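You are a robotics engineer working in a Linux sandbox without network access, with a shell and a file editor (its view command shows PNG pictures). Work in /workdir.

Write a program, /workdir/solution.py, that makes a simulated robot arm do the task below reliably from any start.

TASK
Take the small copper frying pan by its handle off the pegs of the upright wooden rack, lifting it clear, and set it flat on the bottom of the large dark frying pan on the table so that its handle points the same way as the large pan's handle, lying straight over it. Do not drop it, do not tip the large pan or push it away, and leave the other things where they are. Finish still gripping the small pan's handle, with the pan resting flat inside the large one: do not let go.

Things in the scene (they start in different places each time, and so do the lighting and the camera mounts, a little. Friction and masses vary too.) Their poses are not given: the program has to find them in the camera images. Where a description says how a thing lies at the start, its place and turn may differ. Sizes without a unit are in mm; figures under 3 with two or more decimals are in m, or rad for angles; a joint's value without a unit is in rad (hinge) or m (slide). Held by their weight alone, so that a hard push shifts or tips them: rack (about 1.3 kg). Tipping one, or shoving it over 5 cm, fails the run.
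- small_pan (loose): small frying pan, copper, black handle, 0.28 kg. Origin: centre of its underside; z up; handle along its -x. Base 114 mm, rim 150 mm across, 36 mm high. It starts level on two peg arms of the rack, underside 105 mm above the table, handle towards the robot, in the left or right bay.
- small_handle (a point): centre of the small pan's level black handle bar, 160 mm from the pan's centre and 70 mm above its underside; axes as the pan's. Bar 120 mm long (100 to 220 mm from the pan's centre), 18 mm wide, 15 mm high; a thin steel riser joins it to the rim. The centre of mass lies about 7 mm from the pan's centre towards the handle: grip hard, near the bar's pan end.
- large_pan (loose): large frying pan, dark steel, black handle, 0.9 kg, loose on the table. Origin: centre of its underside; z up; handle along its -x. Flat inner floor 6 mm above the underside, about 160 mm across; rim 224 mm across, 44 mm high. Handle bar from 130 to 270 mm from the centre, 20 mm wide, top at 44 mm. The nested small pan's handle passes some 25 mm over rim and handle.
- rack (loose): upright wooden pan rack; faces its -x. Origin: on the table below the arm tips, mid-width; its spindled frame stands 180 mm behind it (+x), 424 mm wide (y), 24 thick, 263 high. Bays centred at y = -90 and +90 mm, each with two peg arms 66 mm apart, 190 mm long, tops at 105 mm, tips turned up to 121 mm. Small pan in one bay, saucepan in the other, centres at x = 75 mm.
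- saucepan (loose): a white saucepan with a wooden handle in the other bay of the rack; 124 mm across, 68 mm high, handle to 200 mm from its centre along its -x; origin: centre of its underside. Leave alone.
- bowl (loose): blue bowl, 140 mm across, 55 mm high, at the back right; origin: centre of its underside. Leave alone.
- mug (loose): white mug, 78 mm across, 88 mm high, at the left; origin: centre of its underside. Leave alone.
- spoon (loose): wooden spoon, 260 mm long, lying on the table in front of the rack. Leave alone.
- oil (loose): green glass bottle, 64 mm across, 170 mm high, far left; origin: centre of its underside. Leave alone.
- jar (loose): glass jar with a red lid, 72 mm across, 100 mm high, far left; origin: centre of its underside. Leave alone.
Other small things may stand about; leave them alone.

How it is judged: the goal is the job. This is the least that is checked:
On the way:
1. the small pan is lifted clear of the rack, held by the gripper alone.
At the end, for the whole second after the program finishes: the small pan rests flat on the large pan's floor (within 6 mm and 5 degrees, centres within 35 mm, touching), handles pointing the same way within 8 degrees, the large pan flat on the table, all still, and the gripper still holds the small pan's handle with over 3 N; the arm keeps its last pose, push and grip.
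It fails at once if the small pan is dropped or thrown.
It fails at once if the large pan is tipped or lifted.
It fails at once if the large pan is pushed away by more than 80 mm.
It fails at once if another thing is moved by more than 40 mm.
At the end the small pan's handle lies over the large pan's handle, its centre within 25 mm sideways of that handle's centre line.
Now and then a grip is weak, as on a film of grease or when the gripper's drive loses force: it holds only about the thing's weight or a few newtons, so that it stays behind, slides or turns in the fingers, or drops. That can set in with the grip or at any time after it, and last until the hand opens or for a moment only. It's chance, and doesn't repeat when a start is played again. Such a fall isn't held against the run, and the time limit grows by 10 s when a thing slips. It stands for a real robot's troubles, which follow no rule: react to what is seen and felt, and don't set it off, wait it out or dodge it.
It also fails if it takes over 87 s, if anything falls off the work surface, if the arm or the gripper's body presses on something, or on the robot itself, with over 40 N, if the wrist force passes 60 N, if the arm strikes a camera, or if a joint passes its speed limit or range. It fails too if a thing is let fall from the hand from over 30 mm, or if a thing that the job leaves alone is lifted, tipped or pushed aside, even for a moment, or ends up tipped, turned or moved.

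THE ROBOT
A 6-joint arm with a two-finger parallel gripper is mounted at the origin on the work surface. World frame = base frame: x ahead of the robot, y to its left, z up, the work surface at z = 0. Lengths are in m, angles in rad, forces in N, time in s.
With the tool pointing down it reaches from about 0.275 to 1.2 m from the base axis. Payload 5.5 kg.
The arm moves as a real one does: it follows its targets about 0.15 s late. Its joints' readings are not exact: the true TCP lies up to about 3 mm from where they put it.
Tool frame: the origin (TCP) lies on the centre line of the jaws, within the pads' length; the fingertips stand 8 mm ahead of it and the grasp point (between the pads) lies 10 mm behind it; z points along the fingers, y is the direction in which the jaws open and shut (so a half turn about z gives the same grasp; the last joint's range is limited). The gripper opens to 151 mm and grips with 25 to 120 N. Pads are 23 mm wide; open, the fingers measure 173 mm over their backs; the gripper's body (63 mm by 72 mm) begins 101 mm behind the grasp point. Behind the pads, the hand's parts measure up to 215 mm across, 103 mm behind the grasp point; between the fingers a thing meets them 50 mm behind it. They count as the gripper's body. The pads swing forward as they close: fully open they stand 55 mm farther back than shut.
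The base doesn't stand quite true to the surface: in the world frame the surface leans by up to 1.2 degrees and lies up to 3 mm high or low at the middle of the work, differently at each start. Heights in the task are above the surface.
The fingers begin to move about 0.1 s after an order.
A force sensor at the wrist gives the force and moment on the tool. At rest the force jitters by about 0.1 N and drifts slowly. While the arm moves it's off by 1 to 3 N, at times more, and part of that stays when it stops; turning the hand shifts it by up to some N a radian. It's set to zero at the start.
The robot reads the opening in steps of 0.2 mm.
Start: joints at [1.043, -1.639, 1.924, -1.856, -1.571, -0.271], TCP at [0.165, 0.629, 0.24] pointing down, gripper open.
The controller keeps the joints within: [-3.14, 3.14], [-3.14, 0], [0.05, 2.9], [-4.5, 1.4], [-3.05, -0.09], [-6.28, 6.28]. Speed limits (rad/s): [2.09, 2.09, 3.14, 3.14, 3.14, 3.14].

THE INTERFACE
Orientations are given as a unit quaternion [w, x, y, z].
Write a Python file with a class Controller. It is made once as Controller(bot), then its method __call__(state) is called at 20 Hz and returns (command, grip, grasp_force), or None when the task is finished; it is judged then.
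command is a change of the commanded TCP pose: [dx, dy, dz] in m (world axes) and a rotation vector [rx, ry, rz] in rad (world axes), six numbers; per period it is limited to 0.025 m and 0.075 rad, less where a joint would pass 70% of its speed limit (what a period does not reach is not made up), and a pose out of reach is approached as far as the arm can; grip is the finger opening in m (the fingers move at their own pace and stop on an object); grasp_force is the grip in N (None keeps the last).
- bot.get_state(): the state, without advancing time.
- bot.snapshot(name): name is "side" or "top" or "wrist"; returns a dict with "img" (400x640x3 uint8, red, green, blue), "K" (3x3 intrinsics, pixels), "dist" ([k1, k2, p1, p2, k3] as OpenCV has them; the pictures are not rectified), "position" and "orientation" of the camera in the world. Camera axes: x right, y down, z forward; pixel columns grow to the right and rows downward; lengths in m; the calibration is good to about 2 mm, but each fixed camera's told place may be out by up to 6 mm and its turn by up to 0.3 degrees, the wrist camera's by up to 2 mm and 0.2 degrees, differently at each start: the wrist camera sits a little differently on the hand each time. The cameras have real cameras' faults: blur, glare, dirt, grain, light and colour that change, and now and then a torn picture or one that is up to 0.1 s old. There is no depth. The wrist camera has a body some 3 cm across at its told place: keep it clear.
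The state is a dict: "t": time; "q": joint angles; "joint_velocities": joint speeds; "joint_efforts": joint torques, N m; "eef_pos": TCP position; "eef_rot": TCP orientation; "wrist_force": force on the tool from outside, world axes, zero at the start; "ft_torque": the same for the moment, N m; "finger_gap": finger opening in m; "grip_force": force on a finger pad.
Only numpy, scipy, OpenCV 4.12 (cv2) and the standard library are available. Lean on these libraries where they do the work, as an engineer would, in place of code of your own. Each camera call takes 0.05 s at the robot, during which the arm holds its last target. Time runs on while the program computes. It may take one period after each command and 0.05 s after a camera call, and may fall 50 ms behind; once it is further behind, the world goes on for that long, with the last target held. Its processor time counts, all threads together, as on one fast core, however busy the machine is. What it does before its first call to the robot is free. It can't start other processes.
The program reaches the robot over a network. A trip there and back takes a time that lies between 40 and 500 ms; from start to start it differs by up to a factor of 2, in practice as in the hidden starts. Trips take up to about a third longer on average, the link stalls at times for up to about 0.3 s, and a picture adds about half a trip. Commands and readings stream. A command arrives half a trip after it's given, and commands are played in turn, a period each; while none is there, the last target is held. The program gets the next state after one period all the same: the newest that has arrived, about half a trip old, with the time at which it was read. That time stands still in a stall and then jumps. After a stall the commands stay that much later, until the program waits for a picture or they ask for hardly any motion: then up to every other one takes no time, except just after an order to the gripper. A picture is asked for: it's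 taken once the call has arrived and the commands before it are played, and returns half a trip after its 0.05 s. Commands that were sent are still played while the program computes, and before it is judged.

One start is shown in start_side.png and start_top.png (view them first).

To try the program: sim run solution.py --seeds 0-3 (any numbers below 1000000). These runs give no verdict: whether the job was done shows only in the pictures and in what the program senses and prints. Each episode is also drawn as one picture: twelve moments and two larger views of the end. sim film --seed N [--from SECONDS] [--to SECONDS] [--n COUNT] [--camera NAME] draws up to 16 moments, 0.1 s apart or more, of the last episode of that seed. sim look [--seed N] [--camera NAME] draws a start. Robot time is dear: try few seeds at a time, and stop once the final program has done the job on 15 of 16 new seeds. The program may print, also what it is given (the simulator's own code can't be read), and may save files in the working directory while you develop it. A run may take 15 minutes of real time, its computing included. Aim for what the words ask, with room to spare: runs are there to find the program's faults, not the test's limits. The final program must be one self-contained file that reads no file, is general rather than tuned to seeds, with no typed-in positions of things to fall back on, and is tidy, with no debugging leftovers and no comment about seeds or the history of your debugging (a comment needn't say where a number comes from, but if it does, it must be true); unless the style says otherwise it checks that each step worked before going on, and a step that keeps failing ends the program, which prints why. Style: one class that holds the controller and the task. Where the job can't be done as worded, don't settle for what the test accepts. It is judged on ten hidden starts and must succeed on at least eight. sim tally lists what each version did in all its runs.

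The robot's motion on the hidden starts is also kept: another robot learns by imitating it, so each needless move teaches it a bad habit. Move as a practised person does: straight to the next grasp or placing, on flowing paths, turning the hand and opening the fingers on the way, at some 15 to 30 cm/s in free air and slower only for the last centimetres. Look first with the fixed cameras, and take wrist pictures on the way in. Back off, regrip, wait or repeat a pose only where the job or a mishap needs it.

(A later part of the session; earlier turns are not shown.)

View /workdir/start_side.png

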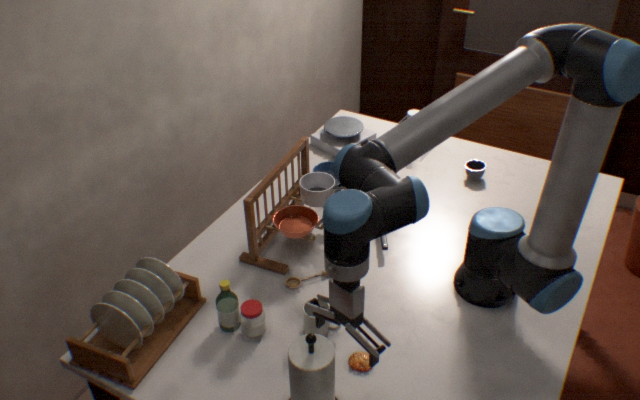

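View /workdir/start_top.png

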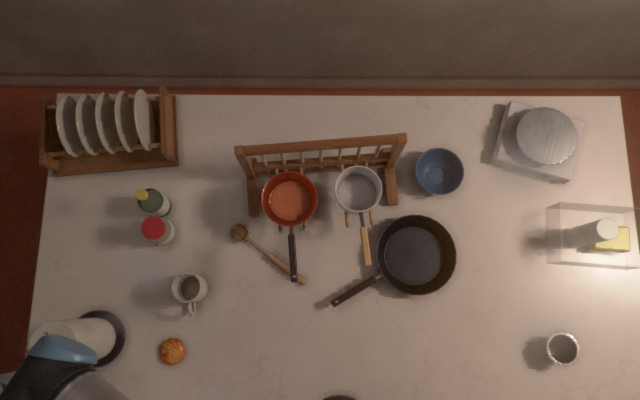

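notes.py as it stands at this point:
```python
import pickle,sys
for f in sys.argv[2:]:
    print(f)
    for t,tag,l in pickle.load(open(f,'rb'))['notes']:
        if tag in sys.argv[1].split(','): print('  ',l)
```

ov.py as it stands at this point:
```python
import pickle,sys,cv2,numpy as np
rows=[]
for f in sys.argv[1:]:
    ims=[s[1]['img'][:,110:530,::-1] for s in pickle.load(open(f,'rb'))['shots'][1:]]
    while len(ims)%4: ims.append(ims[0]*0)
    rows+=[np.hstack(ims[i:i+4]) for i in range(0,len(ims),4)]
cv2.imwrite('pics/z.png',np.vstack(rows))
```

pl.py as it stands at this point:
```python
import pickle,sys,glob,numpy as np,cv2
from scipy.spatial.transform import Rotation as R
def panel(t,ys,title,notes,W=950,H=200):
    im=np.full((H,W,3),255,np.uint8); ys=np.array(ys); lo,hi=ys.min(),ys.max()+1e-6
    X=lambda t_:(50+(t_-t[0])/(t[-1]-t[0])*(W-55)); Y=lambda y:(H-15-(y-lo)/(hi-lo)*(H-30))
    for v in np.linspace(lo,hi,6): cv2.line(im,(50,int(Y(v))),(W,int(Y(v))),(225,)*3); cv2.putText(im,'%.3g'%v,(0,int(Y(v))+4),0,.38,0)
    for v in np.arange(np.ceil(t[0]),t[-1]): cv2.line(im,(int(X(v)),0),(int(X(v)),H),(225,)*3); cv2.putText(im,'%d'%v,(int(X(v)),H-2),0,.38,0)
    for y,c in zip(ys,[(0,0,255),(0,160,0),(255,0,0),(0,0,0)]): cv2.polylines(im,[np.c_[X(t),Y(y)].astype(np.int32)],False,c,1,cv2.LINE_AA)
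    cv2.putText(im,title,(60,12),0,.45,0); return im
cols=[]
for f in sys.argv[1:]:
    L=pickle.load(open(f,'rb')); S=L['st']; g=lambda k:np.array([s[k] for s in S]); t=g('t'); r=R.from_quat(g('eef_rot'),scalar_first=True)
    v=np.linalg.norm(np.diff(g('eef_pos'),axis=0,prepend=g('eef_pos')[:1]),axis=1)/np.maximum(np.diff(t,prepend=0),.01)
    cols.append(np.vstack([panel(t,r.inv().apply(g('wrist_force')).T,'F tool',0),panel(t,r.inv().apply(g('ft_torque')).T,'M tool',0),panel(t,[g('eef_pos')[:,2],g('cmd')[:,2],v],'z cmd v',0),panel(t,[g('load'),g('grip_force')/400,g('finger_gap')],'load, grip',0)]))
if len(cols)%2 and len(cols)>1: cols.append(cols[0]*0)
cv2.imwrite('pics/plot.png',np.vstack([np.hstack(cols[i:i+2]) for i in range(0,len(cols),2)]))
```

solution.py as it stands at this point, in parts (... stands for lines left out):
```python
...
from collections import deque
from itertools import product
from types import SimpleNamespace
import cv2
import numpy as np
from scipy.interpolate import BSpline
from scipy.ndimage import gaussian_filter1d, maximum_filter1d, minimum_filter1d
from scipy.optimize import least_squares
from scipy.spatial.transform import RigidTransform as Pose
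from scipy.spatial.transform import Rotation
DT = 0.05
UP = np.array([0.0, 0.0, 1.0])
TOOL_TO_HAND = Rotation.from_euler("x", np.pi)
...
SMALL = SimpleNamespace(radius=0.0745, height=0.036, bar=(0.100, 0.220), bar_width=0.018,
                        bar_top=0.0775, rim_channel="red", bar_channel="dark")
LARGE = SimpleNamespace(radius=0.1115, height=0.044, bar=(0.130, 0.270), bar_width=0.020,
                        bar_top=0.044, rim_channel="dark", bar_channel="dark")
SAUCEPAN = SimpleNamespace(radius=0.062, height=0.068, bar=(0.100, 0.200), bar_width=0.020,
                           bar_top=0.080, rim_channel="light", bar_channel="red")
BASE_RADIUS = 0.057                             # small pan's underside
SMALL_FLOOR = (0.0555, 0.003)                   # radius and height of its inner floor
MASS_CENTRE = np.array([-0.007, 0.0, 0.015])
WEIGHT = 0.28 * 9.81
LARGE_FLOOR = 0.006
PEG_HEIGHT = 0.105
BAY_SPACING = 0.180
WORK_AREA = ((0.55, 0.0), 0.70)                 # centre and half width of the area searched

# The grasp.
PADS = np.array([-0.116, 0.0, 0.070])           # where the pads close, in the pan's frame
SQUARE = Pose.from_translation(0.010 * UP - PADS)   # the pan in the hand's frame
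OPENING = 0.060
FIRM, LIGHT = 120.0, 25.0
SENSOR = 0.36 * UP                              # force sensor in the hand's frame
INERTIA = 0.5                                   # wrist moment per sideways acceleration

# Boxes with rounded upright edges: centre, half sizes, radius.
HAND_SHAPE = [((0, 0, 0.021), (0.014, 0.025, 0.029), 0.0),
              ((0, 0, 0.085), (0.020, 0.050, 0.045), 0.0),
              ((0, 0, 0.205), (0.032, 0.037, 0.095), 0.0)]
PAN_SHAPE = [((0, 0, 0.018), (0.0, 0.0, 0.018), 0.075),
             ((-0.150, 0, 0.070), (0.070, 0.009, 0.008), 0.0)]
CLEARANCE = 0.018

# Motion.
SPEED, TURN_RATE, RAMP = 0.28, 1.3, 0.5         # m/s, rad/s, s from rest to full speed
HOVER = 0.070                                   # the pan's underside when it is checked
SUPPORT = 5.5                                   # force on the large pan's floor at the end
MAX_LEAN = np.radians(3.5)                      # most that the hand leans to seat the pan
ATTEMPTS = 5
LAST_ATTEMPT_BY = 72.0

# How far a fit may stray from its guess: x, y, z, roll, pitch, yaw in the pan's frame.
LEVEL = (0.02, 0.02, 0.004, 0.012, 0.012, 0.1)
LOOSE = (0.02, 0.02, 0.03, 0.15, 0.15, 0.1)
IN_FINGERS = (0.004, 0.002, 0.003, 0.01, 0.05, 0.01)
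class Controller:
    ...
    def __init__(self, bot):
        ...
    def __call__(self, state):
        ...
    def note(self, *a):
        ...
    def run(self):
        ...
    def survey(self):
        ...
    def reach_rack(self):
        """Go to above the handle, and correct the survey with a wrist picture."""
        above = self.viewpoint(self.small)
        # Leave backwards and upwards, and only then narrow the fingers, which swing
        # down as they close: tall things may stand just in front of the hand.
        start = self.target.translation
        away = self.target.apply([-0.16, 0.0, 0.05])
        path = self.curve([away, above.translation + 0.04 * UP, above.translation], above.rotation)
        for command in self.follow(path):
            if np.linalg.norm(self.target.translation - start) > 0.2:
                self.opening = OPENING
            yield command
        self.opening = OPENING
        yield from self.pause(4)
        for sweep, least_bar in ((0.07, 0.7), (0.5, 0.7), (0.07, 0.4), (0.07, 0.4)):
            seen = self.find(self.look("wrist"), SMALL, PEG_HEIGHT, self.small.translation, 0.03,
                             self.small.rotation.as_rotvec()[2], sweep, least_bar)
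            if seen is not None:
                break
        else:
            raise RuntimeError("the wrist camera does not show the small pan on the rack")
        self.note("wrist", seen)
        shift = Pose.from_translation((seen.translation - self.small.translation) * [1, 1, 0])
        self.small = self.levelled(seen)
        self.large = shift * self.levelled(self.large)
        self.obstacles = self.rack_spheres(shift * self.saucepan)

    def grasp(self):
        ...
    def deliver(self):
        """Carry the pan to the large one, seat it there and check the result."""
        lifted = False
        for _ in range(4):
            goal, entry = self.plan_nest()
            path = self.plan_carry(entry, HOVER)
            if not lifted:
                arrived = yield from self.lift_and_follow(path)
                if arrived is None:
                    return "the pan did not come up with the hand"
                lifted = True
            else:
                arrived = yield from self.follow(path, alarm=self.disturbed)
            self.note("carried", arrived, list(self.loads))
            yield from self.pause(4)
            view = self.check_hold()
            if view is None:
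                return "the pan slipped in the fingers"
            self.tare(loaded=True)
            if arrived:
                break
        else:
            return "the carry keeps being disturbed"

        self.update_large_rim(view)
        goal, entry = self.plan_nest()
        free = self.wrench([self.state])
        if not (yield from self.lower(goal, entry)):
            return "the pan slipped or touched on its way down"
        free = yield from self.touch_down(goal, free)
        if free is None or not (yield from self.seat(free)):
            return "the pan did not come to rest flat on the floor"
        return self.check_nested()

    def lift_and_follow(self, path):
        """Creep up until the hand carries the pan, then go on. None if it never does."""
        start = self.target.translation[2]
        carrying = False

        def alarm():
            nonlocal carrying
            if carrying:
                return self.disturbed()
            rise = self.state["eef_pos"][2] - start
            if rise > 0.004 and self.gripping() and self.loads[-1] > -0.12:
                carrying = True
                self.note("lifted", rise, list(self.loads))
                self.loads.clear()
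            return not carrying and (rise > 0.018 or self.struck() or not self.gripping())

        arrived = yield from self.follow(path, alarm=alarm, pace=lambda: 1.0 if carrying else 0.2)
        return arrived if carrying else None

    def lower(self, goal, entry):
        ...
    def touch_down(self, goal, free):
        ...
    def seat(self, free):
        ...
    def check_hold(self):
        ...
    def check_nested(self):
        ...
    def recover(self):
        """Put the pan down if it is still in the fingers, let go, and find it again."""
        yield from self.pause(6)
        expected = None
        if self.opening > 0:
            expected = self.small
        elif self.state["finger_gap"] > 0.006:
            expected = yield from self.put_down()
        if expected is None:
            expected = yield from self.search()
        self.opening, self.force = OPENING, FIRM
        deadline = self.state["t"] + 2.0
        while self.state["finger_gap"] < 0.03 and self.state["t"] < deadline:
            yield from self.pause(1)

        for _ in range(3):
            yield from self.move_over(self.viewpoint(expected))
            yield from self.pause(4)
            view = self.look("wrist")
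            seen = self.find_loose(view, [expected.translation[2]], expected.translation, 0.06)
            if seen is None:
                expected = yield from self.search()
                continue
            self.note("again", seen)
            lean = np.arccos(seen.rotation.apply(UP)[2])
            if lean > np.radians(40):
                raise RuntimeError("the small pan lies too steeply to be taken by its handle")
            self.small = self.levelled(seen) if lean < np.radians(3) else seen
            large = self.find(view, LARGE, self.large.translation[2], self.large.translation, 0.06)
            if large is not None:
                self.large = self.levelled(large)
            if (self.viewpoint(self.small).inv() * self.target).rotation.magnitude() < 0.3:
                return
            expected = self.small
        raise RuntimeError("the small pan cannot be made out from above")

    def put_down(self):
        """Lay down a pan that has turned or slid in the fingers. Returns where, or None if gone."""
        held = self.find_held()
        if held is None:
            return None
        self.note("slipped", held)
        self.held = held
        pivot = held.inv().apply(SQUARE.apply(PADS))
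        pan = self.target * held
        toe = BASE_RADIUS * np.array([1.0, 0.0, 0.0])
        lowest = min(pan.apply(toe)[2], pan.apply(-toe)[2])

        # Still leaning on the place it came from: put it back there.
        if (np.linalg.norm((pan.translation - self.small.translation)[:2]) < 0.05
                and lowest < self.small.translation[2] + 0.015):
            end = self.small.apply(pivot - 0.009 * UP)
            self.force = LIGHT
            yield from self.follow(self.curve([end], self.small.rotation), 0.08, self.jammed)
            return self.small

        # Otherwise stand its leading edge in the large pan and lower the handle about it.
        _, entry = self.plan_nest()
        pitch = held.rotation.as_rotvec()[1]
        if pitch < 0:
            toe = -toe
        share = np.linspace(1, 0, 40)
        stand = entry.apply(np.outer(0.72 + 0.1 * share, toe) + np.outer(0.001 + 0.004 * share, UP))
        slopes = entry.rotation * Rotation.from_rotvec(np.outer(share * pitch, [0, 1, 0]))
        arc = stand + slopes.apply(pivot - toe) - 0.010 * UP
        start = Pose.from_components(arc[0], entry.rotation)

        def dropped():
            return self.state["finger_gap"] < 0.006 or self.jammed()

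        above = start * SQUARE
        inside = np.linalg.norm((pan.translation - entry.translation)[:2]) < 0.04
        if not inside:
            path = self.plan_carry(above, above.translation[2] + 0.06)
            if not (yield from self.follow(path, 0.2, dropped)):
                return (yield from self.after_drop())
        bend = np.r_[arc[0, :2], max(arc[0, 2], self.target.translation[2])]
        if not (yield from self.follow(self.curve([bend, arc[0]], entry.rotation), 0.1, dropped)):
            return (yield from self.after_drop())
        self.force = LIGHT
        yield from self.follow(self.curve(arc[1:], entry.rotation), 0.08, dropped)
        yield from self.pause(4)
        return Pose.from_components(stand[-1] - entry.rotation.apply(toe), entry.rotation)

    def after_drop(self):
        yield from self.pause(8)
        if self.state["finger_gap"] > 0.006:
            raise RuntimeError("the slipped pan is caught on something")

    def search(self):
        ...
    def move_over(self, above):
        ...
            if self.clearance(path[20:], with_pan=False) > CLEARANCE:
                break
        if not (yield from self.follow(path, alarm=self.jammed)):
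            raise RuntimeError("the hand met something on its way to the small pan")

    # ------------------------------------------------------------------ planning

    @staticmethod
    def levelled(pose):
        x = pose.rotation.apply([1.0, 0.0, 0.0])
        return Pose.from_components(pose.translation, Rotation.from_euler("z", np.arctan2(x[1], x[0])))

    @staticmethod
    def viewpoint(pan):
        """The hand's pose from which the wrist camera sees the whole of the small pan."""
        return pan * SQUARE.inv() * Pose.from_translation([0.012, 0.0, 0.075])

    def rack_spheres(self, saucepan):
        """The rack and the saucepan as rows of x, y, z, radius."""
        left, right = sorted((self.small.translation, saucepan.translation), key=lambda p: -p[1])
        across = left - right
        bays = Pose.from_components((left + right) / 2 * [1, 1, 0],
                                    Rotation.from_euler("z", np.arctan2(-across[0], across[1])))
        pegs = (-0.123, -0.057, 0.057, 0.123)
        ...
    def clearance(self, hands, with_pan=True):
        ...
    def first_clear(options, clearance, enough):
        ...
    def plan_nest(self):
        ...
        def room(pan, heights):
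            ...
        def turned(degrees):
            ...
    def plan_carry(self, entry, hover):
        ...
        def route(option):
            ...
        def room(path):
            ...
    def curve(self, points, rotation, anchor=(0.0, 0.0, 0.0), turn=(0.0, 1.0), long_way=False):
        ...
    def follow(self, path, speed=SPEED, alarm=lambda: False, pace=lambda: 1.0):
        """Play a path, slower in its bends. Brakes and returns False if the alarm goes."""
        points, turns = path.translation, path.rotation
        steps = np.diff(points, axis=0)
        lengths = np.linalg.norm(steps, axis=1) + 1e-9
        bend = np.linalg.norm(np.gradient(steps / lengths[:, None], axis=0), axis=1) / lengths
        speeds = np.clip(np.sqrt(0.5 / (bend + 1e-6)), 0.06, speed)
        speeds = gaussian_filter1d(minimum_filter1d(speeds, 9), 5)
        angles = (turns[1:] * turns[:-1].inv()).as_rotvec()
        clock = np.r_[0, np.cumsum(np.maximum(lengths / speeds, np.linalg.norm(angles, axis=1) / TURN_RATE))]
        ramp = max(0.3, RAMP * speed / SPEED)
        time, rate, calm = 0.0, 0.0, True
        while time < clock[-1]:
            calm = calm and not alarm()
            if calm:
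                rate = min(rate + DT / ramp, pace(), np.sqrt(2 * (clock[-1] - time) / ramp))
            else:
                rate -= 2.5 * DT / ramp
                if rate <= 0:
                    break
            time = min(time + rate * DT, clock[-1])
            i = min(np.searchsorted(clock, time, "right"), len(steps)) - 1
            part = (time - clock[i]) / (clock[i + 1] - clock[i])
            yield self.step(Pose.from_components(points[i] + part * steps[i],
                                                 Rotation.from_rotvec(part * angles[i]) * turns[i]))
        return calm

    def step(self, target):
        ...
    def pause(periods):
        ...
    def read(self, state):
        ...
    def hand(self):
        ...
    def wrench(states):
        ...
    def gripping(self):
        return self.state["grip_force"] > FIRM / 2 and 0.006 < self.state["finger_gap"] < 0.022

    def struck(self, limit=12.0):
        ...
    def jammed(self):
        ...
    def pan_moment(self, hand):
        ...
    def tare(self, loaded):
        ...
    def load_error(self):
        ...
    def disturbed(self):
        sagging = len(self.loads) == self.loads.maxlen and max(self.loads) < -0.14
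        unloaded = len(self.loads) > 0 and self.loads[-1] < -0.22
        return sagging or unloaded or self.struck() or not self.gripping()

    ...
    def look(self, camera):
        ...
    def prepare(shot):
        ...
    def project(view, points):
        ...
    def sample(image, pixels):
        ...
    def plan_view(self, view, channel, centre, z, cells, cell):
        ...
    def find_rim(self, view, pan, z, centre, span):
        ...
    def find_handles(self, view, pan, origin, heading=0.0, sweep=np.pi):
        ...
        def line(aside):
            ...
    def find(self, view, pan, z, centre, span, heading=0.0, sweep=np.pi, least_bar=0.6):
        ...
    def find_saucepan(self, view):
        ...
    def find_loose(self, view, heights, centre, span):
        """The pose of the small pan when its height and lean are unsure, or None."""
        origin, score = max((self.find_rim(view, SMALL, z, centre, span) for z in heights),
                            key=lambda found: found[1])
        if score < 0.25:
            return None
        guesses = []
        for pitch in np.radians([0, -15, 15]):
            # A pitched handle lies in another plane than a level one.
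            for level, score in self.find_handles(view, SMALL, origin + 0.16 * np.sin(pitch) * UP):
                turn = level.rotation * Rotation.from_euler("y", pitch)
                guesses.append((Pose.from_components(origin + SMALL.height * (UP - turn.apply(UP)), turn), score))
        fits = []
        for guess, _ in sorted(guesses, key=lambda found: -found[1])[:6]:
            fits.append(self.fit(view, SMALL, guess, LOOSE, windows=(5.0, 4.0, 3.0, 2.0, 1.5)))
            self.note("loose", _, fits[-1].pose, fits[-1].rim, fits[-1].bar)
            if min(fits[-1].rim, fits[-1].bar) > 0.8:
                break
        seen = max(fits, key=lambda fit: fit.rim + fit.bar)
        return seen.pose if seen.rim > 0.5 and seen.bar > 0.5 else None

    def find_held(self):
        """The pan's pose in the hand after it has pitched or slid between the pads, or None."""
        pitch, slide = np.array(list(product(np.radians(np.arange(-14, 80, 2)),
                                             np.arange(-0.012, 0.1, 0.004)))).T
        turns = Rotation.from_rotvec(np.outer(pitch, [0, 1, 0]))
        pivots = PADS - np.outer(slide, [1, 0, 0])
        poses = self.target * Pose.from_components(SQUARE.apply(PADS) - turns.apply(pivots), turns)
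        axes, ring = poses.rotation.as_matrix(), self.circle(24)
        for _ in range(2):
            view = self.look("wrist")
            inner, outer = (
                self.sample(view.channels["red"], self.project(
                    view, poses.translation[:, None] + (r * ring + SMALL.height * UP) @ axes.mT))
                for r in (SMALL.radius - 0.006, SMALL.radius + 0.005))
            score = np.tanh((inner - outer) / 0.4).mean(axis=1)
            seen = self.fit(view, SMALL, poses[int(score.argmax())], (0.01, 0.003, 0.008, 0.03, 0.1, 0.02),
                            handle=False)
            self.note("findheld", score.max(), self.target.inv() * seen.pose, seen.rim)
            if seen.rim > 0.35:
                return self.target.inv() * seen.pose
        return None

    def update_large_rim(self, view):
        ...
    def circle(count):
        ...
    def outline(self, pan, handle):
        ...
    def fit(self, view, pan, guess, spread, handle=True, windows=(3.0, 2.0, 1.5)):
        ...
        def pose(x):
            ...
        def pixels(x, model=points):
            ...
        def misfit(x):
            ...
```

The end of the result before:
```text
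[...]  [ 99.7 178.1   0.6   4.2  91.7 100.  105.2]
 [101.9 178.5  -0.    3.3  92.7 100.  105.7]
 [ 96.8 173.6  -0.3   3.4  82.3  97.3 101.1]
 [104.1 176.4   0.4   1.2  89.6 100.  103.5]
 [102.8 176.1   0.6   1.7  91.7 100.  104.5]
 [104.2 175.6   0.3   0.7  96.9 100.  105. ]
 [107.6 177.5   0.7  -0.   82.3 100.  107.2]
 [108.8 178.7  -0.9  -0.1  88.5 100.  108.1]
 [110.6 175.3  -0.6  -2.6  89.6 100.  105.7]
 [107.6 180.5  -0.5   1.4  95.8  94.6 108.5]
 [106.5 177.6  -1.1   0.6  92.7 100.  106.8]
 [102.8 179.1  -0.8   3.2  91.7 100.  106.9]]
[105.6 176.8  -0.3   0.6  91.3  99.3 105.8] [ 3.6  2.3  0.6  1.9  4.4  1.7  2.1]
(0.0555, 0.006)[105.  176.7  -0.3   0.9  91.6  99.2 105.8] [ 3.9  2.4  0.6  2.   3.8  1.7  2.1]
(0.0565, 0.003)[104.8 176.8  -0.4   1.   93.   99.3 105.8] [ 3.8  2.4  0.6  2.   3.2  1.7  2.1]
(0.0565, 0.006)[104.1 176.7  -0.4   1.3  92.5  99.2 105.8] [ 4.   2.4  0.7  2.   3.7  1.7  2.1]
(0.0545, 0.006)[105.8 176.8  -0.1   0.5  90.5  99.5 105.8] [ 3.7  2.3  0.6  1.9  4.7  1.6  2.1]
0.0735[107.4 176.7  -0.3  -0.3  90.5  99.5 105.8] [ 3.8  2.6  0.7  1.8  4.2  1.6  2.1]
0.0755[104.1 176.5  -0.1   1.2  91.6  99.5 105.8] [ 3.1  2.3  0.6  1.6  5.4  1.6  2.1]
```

```bash
cd /workdir; python3 - <<'E'
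s=open('solution.py').read()
def rep(a,b,n=1):
    global s
    assert s.count(a)==n,(s.count(a),a); s=s.replace(a,b)
def between(a,b,new):
    global s
    i=s.index(a); j=s.index(b,i); s=s[:i]+new+s[j:]
between("        guesses = []\n","    def find_held",'''        fits = []
        for pitch in np.radians([0, -18, 18]):
            # A pitched handle lies in another plane than a level one.
            for level, _ in self.find_handles(view, SMALL, origin + 0.16 * np.sin(pitch) * UP)[:2]:
                turn = level.rotation * Rotation.from_euler("y", pitch)
                guess = Pose.from_components(origin + SMALL.height * (UP - turn.apply(UP)), turn)
                fits.append(self.fit(view, SMALL, guess, LOOSE, windows=(5.0, 4.0, 3.0, 2.0)))
                self.note("loose", score, fits[-1].pose, fits[-1].rim, fits[-1].bar)
            best = max(fits, key=lambda fit: fit.rim + fit.bar)
            if min(best.rim, best.bar) > 0.8:
                break
        seen = self.fit(view, SMALL, best.pose, LOOSE)
        if seen.rim < 0.5 or seen.bar < 0.5:
            return None
        return self.levelled(seen.pose) if self.lean(seen.pose) < np.radians(5) else seen.pose

''')
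between("    def levelled(pose):","    @staticmethod\n    def viewpoint",'''    def levelled(pose):
        """A pan's pose turned level about the place where it is gripped."""
        x = pose.rotation.apply([1.0, 0.0, 0.0])
        turn = Rotation.from_euler("z", np.arctan2(x[1], x[0]))
        return Pose.from_components(pose.apply(PADS) - turn.apply(PADS), turn)

    @staticmethod
    def lean(pose):
        return np.arccos(min(1.0, pose.rotation.apply(UP)[2]))

''')
rep('''            lean = np.arccos(seen.rotation.apply(UP)[2])
            if lean > np.radians(40):''','''            if self.lean(seen) > np.radians(40):''')
rep("            self.small = self.levelled(seen) if lean < np.radians(3) else seen\n","            self.small = seen\n")
rep("        self.opening, self.force = OPENING, FIRM\n        deadline","        self.opening = OPENING\n        deadline")
rep('''        yield from self.pause(6)
        expected = None''','''        yield from self.ease_off()
        expected = None''')
rep('''            self.note("carried", arrived, list(self.loads))
            yield from self.pause(4)
''','''            self.note("carried", arrived, list(self.loads))
            yield from self.pause(4) if arrived else self.ease_off()
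''')
rep('''    def put_down(self):''','''    def ease_off(self):
        """Let the hand come to rest, and give way to whatever presses on it."""
        for _ in range(4):
            deadline = self.state["t"] + 0.8
            while (np.linalg.norm(self.state["eef_pos"] - self.target.translation) > 0.001
                   and self.state["t"] < deadline and not self.jammed()):
                yield from self.pause(1)
            if not self.struck():
                return
            push = np.array(self.state["wrist_force"])
            clear = self.state["eef_pos"] + 0.015 * push / np.linalg.norm(push)
            yield from self.follow(self.curve([clear], self.target.rotation), 0.12)
            yield from self.pause(10)

    def put_down(self):''')
rep('''self.small.rotation), 0.08, self.jammed)
''','''self.small.rotation), 0.08, self.jammed)
            yield from self.pause(3)
''')
rep('self.state["finger_gap"] > 0.006','self.state["finger_gap"] > EMPTY_GAP',2)
rep('self.state["finger_gap"] < 0.006','self.state["finger_gap"] < EMPTY_GAP')
rep('0.006 < self.state["finger_gap"]','EMPTY_GAP < self.state["finger_gap"]')
rep("OPENING = 0.060\n","OPENING, EMPTY_GAP = 0.060, 0.004\n")
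rep("self.loads[-1] > -0.12","self.loads[-1] > -0.16")
rep('''            nonlocal carrying
            if carrying:
                return self.disturbed()
''','''            nonlocal carrying, weighed
            if carrying:
                if not weighed and len(self.loads) == self.loads.maxlen:
                    weighed = True
                    self.load_zero += np.clip(self.loads[-1], -0.12, 0.12)
                    if self.loads[-1] > -0.16:
                        self.loads.clear()
                return self.disturbed()
''')
rep("        carrying = False\n","        carrying = weighed = False\n")
rep("max(self.loads) < -0.14","max(self.loads) < -0.12")
rep("self.loads[-1] < -0.22","self.loads[-1] < -0.19")
rep('''        speeds = gaussian_filter1d(''','''        speeds = np.minimum(speeds, SINK_SPEED * lengths / np.maximum(-steps[:, 2], 1e-9))
        speeds = gaussian_filter1d(''')
rep("HOVER = 0.070 ","SINK_SPEED = 0.16\nHOVER = 0.070 ")
rep("rate -= 2.5 * DT / ramp","rate -= 4 * DT / ramp")
open('solution.py','w').write(s)
E
mv data/r_* old/
mk(){ (cat solution.py devtail.py; echo "TAG,DELAY,PERIODS,GAP=$2"; cat inj.py) > $1; }
mk i1.py "'lifted',1.2,5,0.0177"; mk i2.py "'lifted',1.5,999,0.0175"; mk i3.py "'lifted',0.2,4,0.0177";  mk i4.py "'large',0.1,4,0.0177"
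sim run i1.py --seeds 23 >o1 & sim run i2.py --seeds 24 >o2 & sim run i3.py --seeds 25 >o3 & sim run i4.py --seeds 26 >o4; wait; cat o1 o2 o3 o4
```

```text
seed 23: ran (34.78 s, 0.45 s of it while the program computed)
  peaks (forces smoothed over 0.04 s; joint_speed as a share of its limit): {'wrist_N': 36.75, 'joint_speed': 0.33}
  printed:
    data/r_1799219657924093870.pkl
    0.31 top [703.3 167.2 106.3][ 0.1 -0.5 -6.7] [ 467.2 -378.5    1.1][  -0.    -0.1 -107.9] [694.3 -11.5 105. ][ 0.   0.  -5.5]
    4.09 wrist [704.  171.7 107.5][ 0.2 -0.2 -6.9]
    5.47 closed F=[-3.6 -2.6  5.1] M=[-0.23   0.596 -0.054] gap=0.0141 g=78 z=0.1672
    5.47 carry 0.02 0.22
    6.14 lifted 0.008 [-0.802 -0.535 -0.231 -0.038]
    INJECT 7.3917
    7.79 carried False [ 0.002 -0.58  -0.657 -0.634]
    8.97 held [117.8  -0.2 -61.7][ 0.   0.4 -0. ] 0.083
    9.43 held [117.6  -0.1 -61.8][ 0.   0.4 -0. ] 0.083
    Recovering: the pan slipped in the fingers.
    9.84 findheld 0.941 [  22.4   -2.  -134.7][-0.8 47.5 -0.4] 0.688
    9.84 slipped [  22.4   -2.  -134.7][-0.8 47.5 -0.4]
    9.84 carry 0.032 0.297
    17.88 loose 0.591 [ 473.7 -358.7   10.5][   0.2    4.2 -108.5] 0.833 0.973
    17.88 again [ 471.2 -364.7   19.6][   0.     0.  -108.6]
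    19.34 closed F=[-4.5  2.1  9. ] M=[ 0.803  0.067 -0.126] gap=0.0127 g=77 z=0.0799
    20.08 lifted 0.012 [-0.458 -0.477 -0.405 -0.035]
    20.58 carried True [ 0.007 -0.001 -0.001 -0.008]
    21.21 held [109.5   0.  -68.5][-0.1  5.7  0. ] 0.708
    21.67 held [109.8   0.1 -68.3][-0.1  5.7  0. ] 0.708
    Recovering: the pan slipped in the fingers.
    22.12 findheld 0.944 [106.6   0.2 -76.4][-1.   8.4  0.3] 0.781
    22.12 slipped [106.6   0.2 -76.4][-1.   8.4  0.3]
    25.51 loose 0.557 [ 476.6 -358.1   19. ][   3.6   -1.5 -108.9] 0.885 0.919
    25.51 again [ 471.2 -357.3   16.8][   0.     0.  -109.3]
    27.05 closed F=[-5.4  1.   8.9] M=[ 0.181  0.406 -0.088] gap=0.0109 g=108 z=0.0773
    27.66 lifted 0.009 [-0.793 -0.792 -0.365 -0.097]
    28.22 carried True [ 0.013  0.012  0.002 -0.007]
    28.93 held [115.    1.2 -63.3][0.6 1.8 0.1] 0.615
    28.93 large 0.657 0.667 [-0.066  0.213 -1.174]
    29.99 touch 0.008 0.0
    33.28 held [116.4   0.9 -61.1][ 0.9 -0.5 -0. ] 0.75
    33.28 large 0.624 0.667 [ 0.723  0.606 -1.285]
    33.28 nested [ 0.792 -0.512 14.289]
    33.28 end F=[-4.3 -0.4  0.7] M=[ 0.011 -0.069 -0.077] gap=0.0089 g=129 z=0.0789
    Done: the small pan rests flat in the large one, still gripped.
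seed 23 drawn, picture: /workdir/pics/film_34_23.png
1 run
seed 24: ran (22.9 s, 0.45 s of it while the program computed)
  peaks (forces smoothed over 0.04 s; joint_speed as a share of its limit): {'wrist_N': 17.83, 'joint_speed': 0.58}
  printed:
    data/r_1799219657943369058.pkl
    0.25 top [648.  225.7 105.6][ 0.3 -0.4 -1. ] [ 421.  -226.2   -1.8][ -0.2  -0.3 165.6] [658.8  39.7 105. ][0.  0.  2.2]
    3.73 wrist [658.2 218.5 107. ][ 0.7 -0.3 -1.6]
    5.08 closed F=[-1.6  0.6  7. ] M=[0.137 0.454 0.013] gap=0.0133 g=99 z=0.1666
    5.08 carry 0.021 0.22
    5.59 lifted 0.005 [-0.595 -0.516 -0.306 -0.089]
    INJECT 7.1333
    7.77 carried False [-0.18  -0.312 -0.392 -0.351]
    8.67 held [111.9   0.5 -62.4][0.1 1.  0.1] 0.125
    9.06 held [111.9   0.6 -62.4][0.1 1.  0.1] 0.125
    Recovering: the pan slipped in the fingers.
    9.42 findheld 0.983 [ 92.2   1.2 -91.1][-0.7 12.6  0.4] 0.969
    9.42 slipped [ 92.2   1.2 -91.1][-0.7 12.6  0.4]
    9.42 carry 0.038 0.224
    15.15 loose 0.581 [ 444.4 -236.    -2.6][ -0.1   4.7 164.2] 0.938 0.892
    15.15 loose 0.581 [ 444.4 -236.    -2.7][   2.8    3.1 -175.9] 0.917 0.297
    15.15 again [ 438.2 -234.7    7.1][  0.    0.  164.3]
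    16.66 closed F=[ 2.2 -1.1  6.6] M=[ 0.157 -0.495 -0.057] gap=0.0137 g=68 z=0.0673
    17.19 lifted 0.007 [-0.714 -0.579 -0.356 -0.042]
    17.80 carried True [-0.014 -0.011 -0.006  0.001]
    18.39 held [110.2  -0.4 -67.1][-0.   4.4 -0. ] 0.781
    18.39 large 0.694 0.75 [-0.026 -0.311 -0.329]
    19.56 touch 0.009 0.0
    21.43 held [111.   -0.1 -65.6][ 0.1  4.  -0. ] 0.802
    21.43 large 0.589 0.667 [-0.077  0.385  0.614]
    21.43 nested [-0.165  0.356 14.08 ]
    21.43 end F=[ 0.3 -0.2  2.5] M=[ 0.175  0.366 -0.085] gap=0.0087 g=131 z=0.0688
    Done: the small pan rests flat in the large one, still gripped.
seed 24 drawn, picture: /workdir/pics/film_36_24.png
1 run
seed 25: ran (28.35 s, 0.61 s of it while the program computed)
  peaks (forces smoothed over 0.04 s; joint_speed as a share of its limit): {'wrist_N': 14.37, 'joint_speed': 0.32}
  printed:
    data/r_1799219658064340579.pkl
    0.28 top [735.  -62.2 105.2][-0.1 -0.2  0.1] [ 588.2 -170.8   -1.8][-0.   0.2 17.1] [700.8 113.8 105. ][0.  0.  3.3]
    5.25 wrist [744.6 -62.7 105.4][-0.2  0.4  5.8]
    6.69 closed F=[-1.4 -0.8  4.3] M=[-0.179  0.175  0.064] gap=0.0149 g=62 z=0.1664
    6.69 carry 0.019 0.22
    7.22 lifted 0.007 [-0.397 -0.346 -0.204 -0.028]
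    INJECT 7.45
    8.20 carried False [-0.099 -0.299 -0.547 -0.338]
    9.27 held [115.   -1.1 -59.3][-0.1 -0.3 -0.1] 0.073
    9.65 held [115.4  -1.  -59.4][-0.1 -0.3 -0.1] 0.104
    Recovering: the pan slipped in the fingers.
    10.01 findheld 0.979 [  54.3    0.9 -117. ][ 0.3 33.1  0.1] 0.792
    10.01 slipped [  54.3    0.9 -117. ][ 0.3 33.1  0.1]
    10.01 carry 0.014 0.338
    17.32 loose 0.892 [ 584.9 -174.7   10.9][ 0.3 -0.8 17. ] 0.958 1.0
    17.32 loose 0.892 [ 584.7 -174.5   12.4][ 1.5 -1.8 36.1] 0.969 0.324
    17.32 again [ 583.2 -176.1    9.2][ 0.   0.  16.9]
    18.82 closed F=[-2.  -0.2  6.4] M=[-0.094  0.501  0.031] gap=0.0149 g=64 z=0.0694
    19.37 lifted 0.007 [-0.41  -0.517 -0.451 -0.118]
    19.97 carried True [0.019 0.02  0.01  0.015]
    20.57 held [115.9   1.2 -58.8][ 0.4 -0.3  0.1] 0.833
    20.57 large 0.686 0.75 [-0.059  0.008 -0.543]
    22.81 touch 0.002 20.0
    26.88 held [117.8   0.9 -57.1][ 0.4 -1.5  0.1] 0.854
    26.88 large 0.592 0.667 [-0.578 -0.076  0.452]
    26.88 nested [ 0.575 -0.1    6.611]
    26.88 end F=[0.1 0.3 0.8] M=[ 0.011 -0.334 -0.013] gap=0.0115 g=125 z=0.0706
    Done: the small pan rests flat in the large one, still gripped.
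seed 25 drawn, picture: /workdir/pics/film_35_25.png
1 run
seed 26: ran (21.7 s, 0.4 s of it while the program computed)
  peaks (forces smoothed over 0.04 s; joint_speed as a share of its limit): {'wrist_N': 37.79, 'joint_speed': 0.32}
  printed:
    data/r_1799219657974122854.pkl
    0.26 top [657.9 196.9 104.2][0.2 0.  0.1] [ 432.4 -407.2   -0.2][   0.     0.1 -108.6] [646.4  14.9 105. ][ 0.   0.  -2.6]
    3.75 wrist [666.2 196.4 103.4][-0.   0.2 -0.1]
    5.16 closed F=[-1.9  0.4  4.9] M=[ 0.004  0.49  -0.004] gap=0.0139 g=76 z=0.1639
    5.16 carry 0.02 0.22
    5.71 lifted 0.006 [-0.718 -0.649 -0.358 -0.036]
    9.06 carried True [0.007 0.004 0.016 0.007]
    9.63 held [114.6  -0.8 -59.7][ 0.1  0.7 -0.1] 0.667
    9.63 large 0.644 0.688 [ 4.036 -1.286  1.949]
    INJECT 9.7667
    Recovering: the pan slipped or touched on its way down.
    11.47 findheld 0.873 [111.    0.5 -64.6][0.2 5.  0.1] 0.781
    11.47 slipped [111.    0.5 -64.6][0.2 5.  0.1]
    14.43 loose 0.788 [ 451.7 -397.8   14. ][   2.2    1.  -109.3] 0.823 1.0
    14.43 again [ 448.7 -398.2   15.9][   0.     0.  -109.2]
    15.88 closed F=[0.  3.1 9.2] M=[ 0.687 -0.025 -0.024] gap=0.0107 g=99 z=0.0762
    16.43 lifted 0.008 [-0.526 -0.546 -0.427 -0.114]
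    17.02 carried True [-0.002 -0.005 -0.001  0.002]
    17.60 held [114.2   0.7 -64.9][0.4 1.6 0. ] 0.719
    17.60 large 0.619 0.708 [ 0.042  0.543 -1.768]
    18.66 touch 0.01 0.0
    20.24 held [115.8   0.7 -63.1][0.2 1.2 0.1] 0.771
    20.24 large 0.599 0.521 [-0.188 -0.701  0.542]
    20.24 nested [-0.724 -0.047 15.669]
    20.24 end F=[0.2 0.2 0.6] M=[-0.15  -0.005  0.013] gap=0.0085 g=124 z=0.0778
    Done: the small pan rests flat in the large one, still gripped.
seed 26 drawn, picture: /workdir/pics/film_33_26.png
1 run
```

```bash
cd /workdir; python3 notes.py find data/r_1799219658064340579.pkl; python3 ov.py data/r_1799219658064340579.pkl  data/r_1799219657943369058.pkl; python3 pl.py data/r_*
```

View /workdir/pics/z.png

View /workdir/pics/plot.png

```text
data/r_1799219658064340579.pkl
   0.28 find 0.737 [[0.938 0.703 0.609]
 [0.948 0.784 0.398]]
   0.28 find 0.725 [[0.875 1.    0.682]]
   4.75 find 0.745 [[0.958 0.459 0.501]
 [0.969 0.27  0.264]]
   5.25 find 0.737 [[0.938 0.865 0.649]
 [0.917 0.541 0.584]
 [0.958 0.351 0.559]]
   17.32 find 0.696 [[0.75  1.    0.864]
 [0.708 0.324 0.629]]
```

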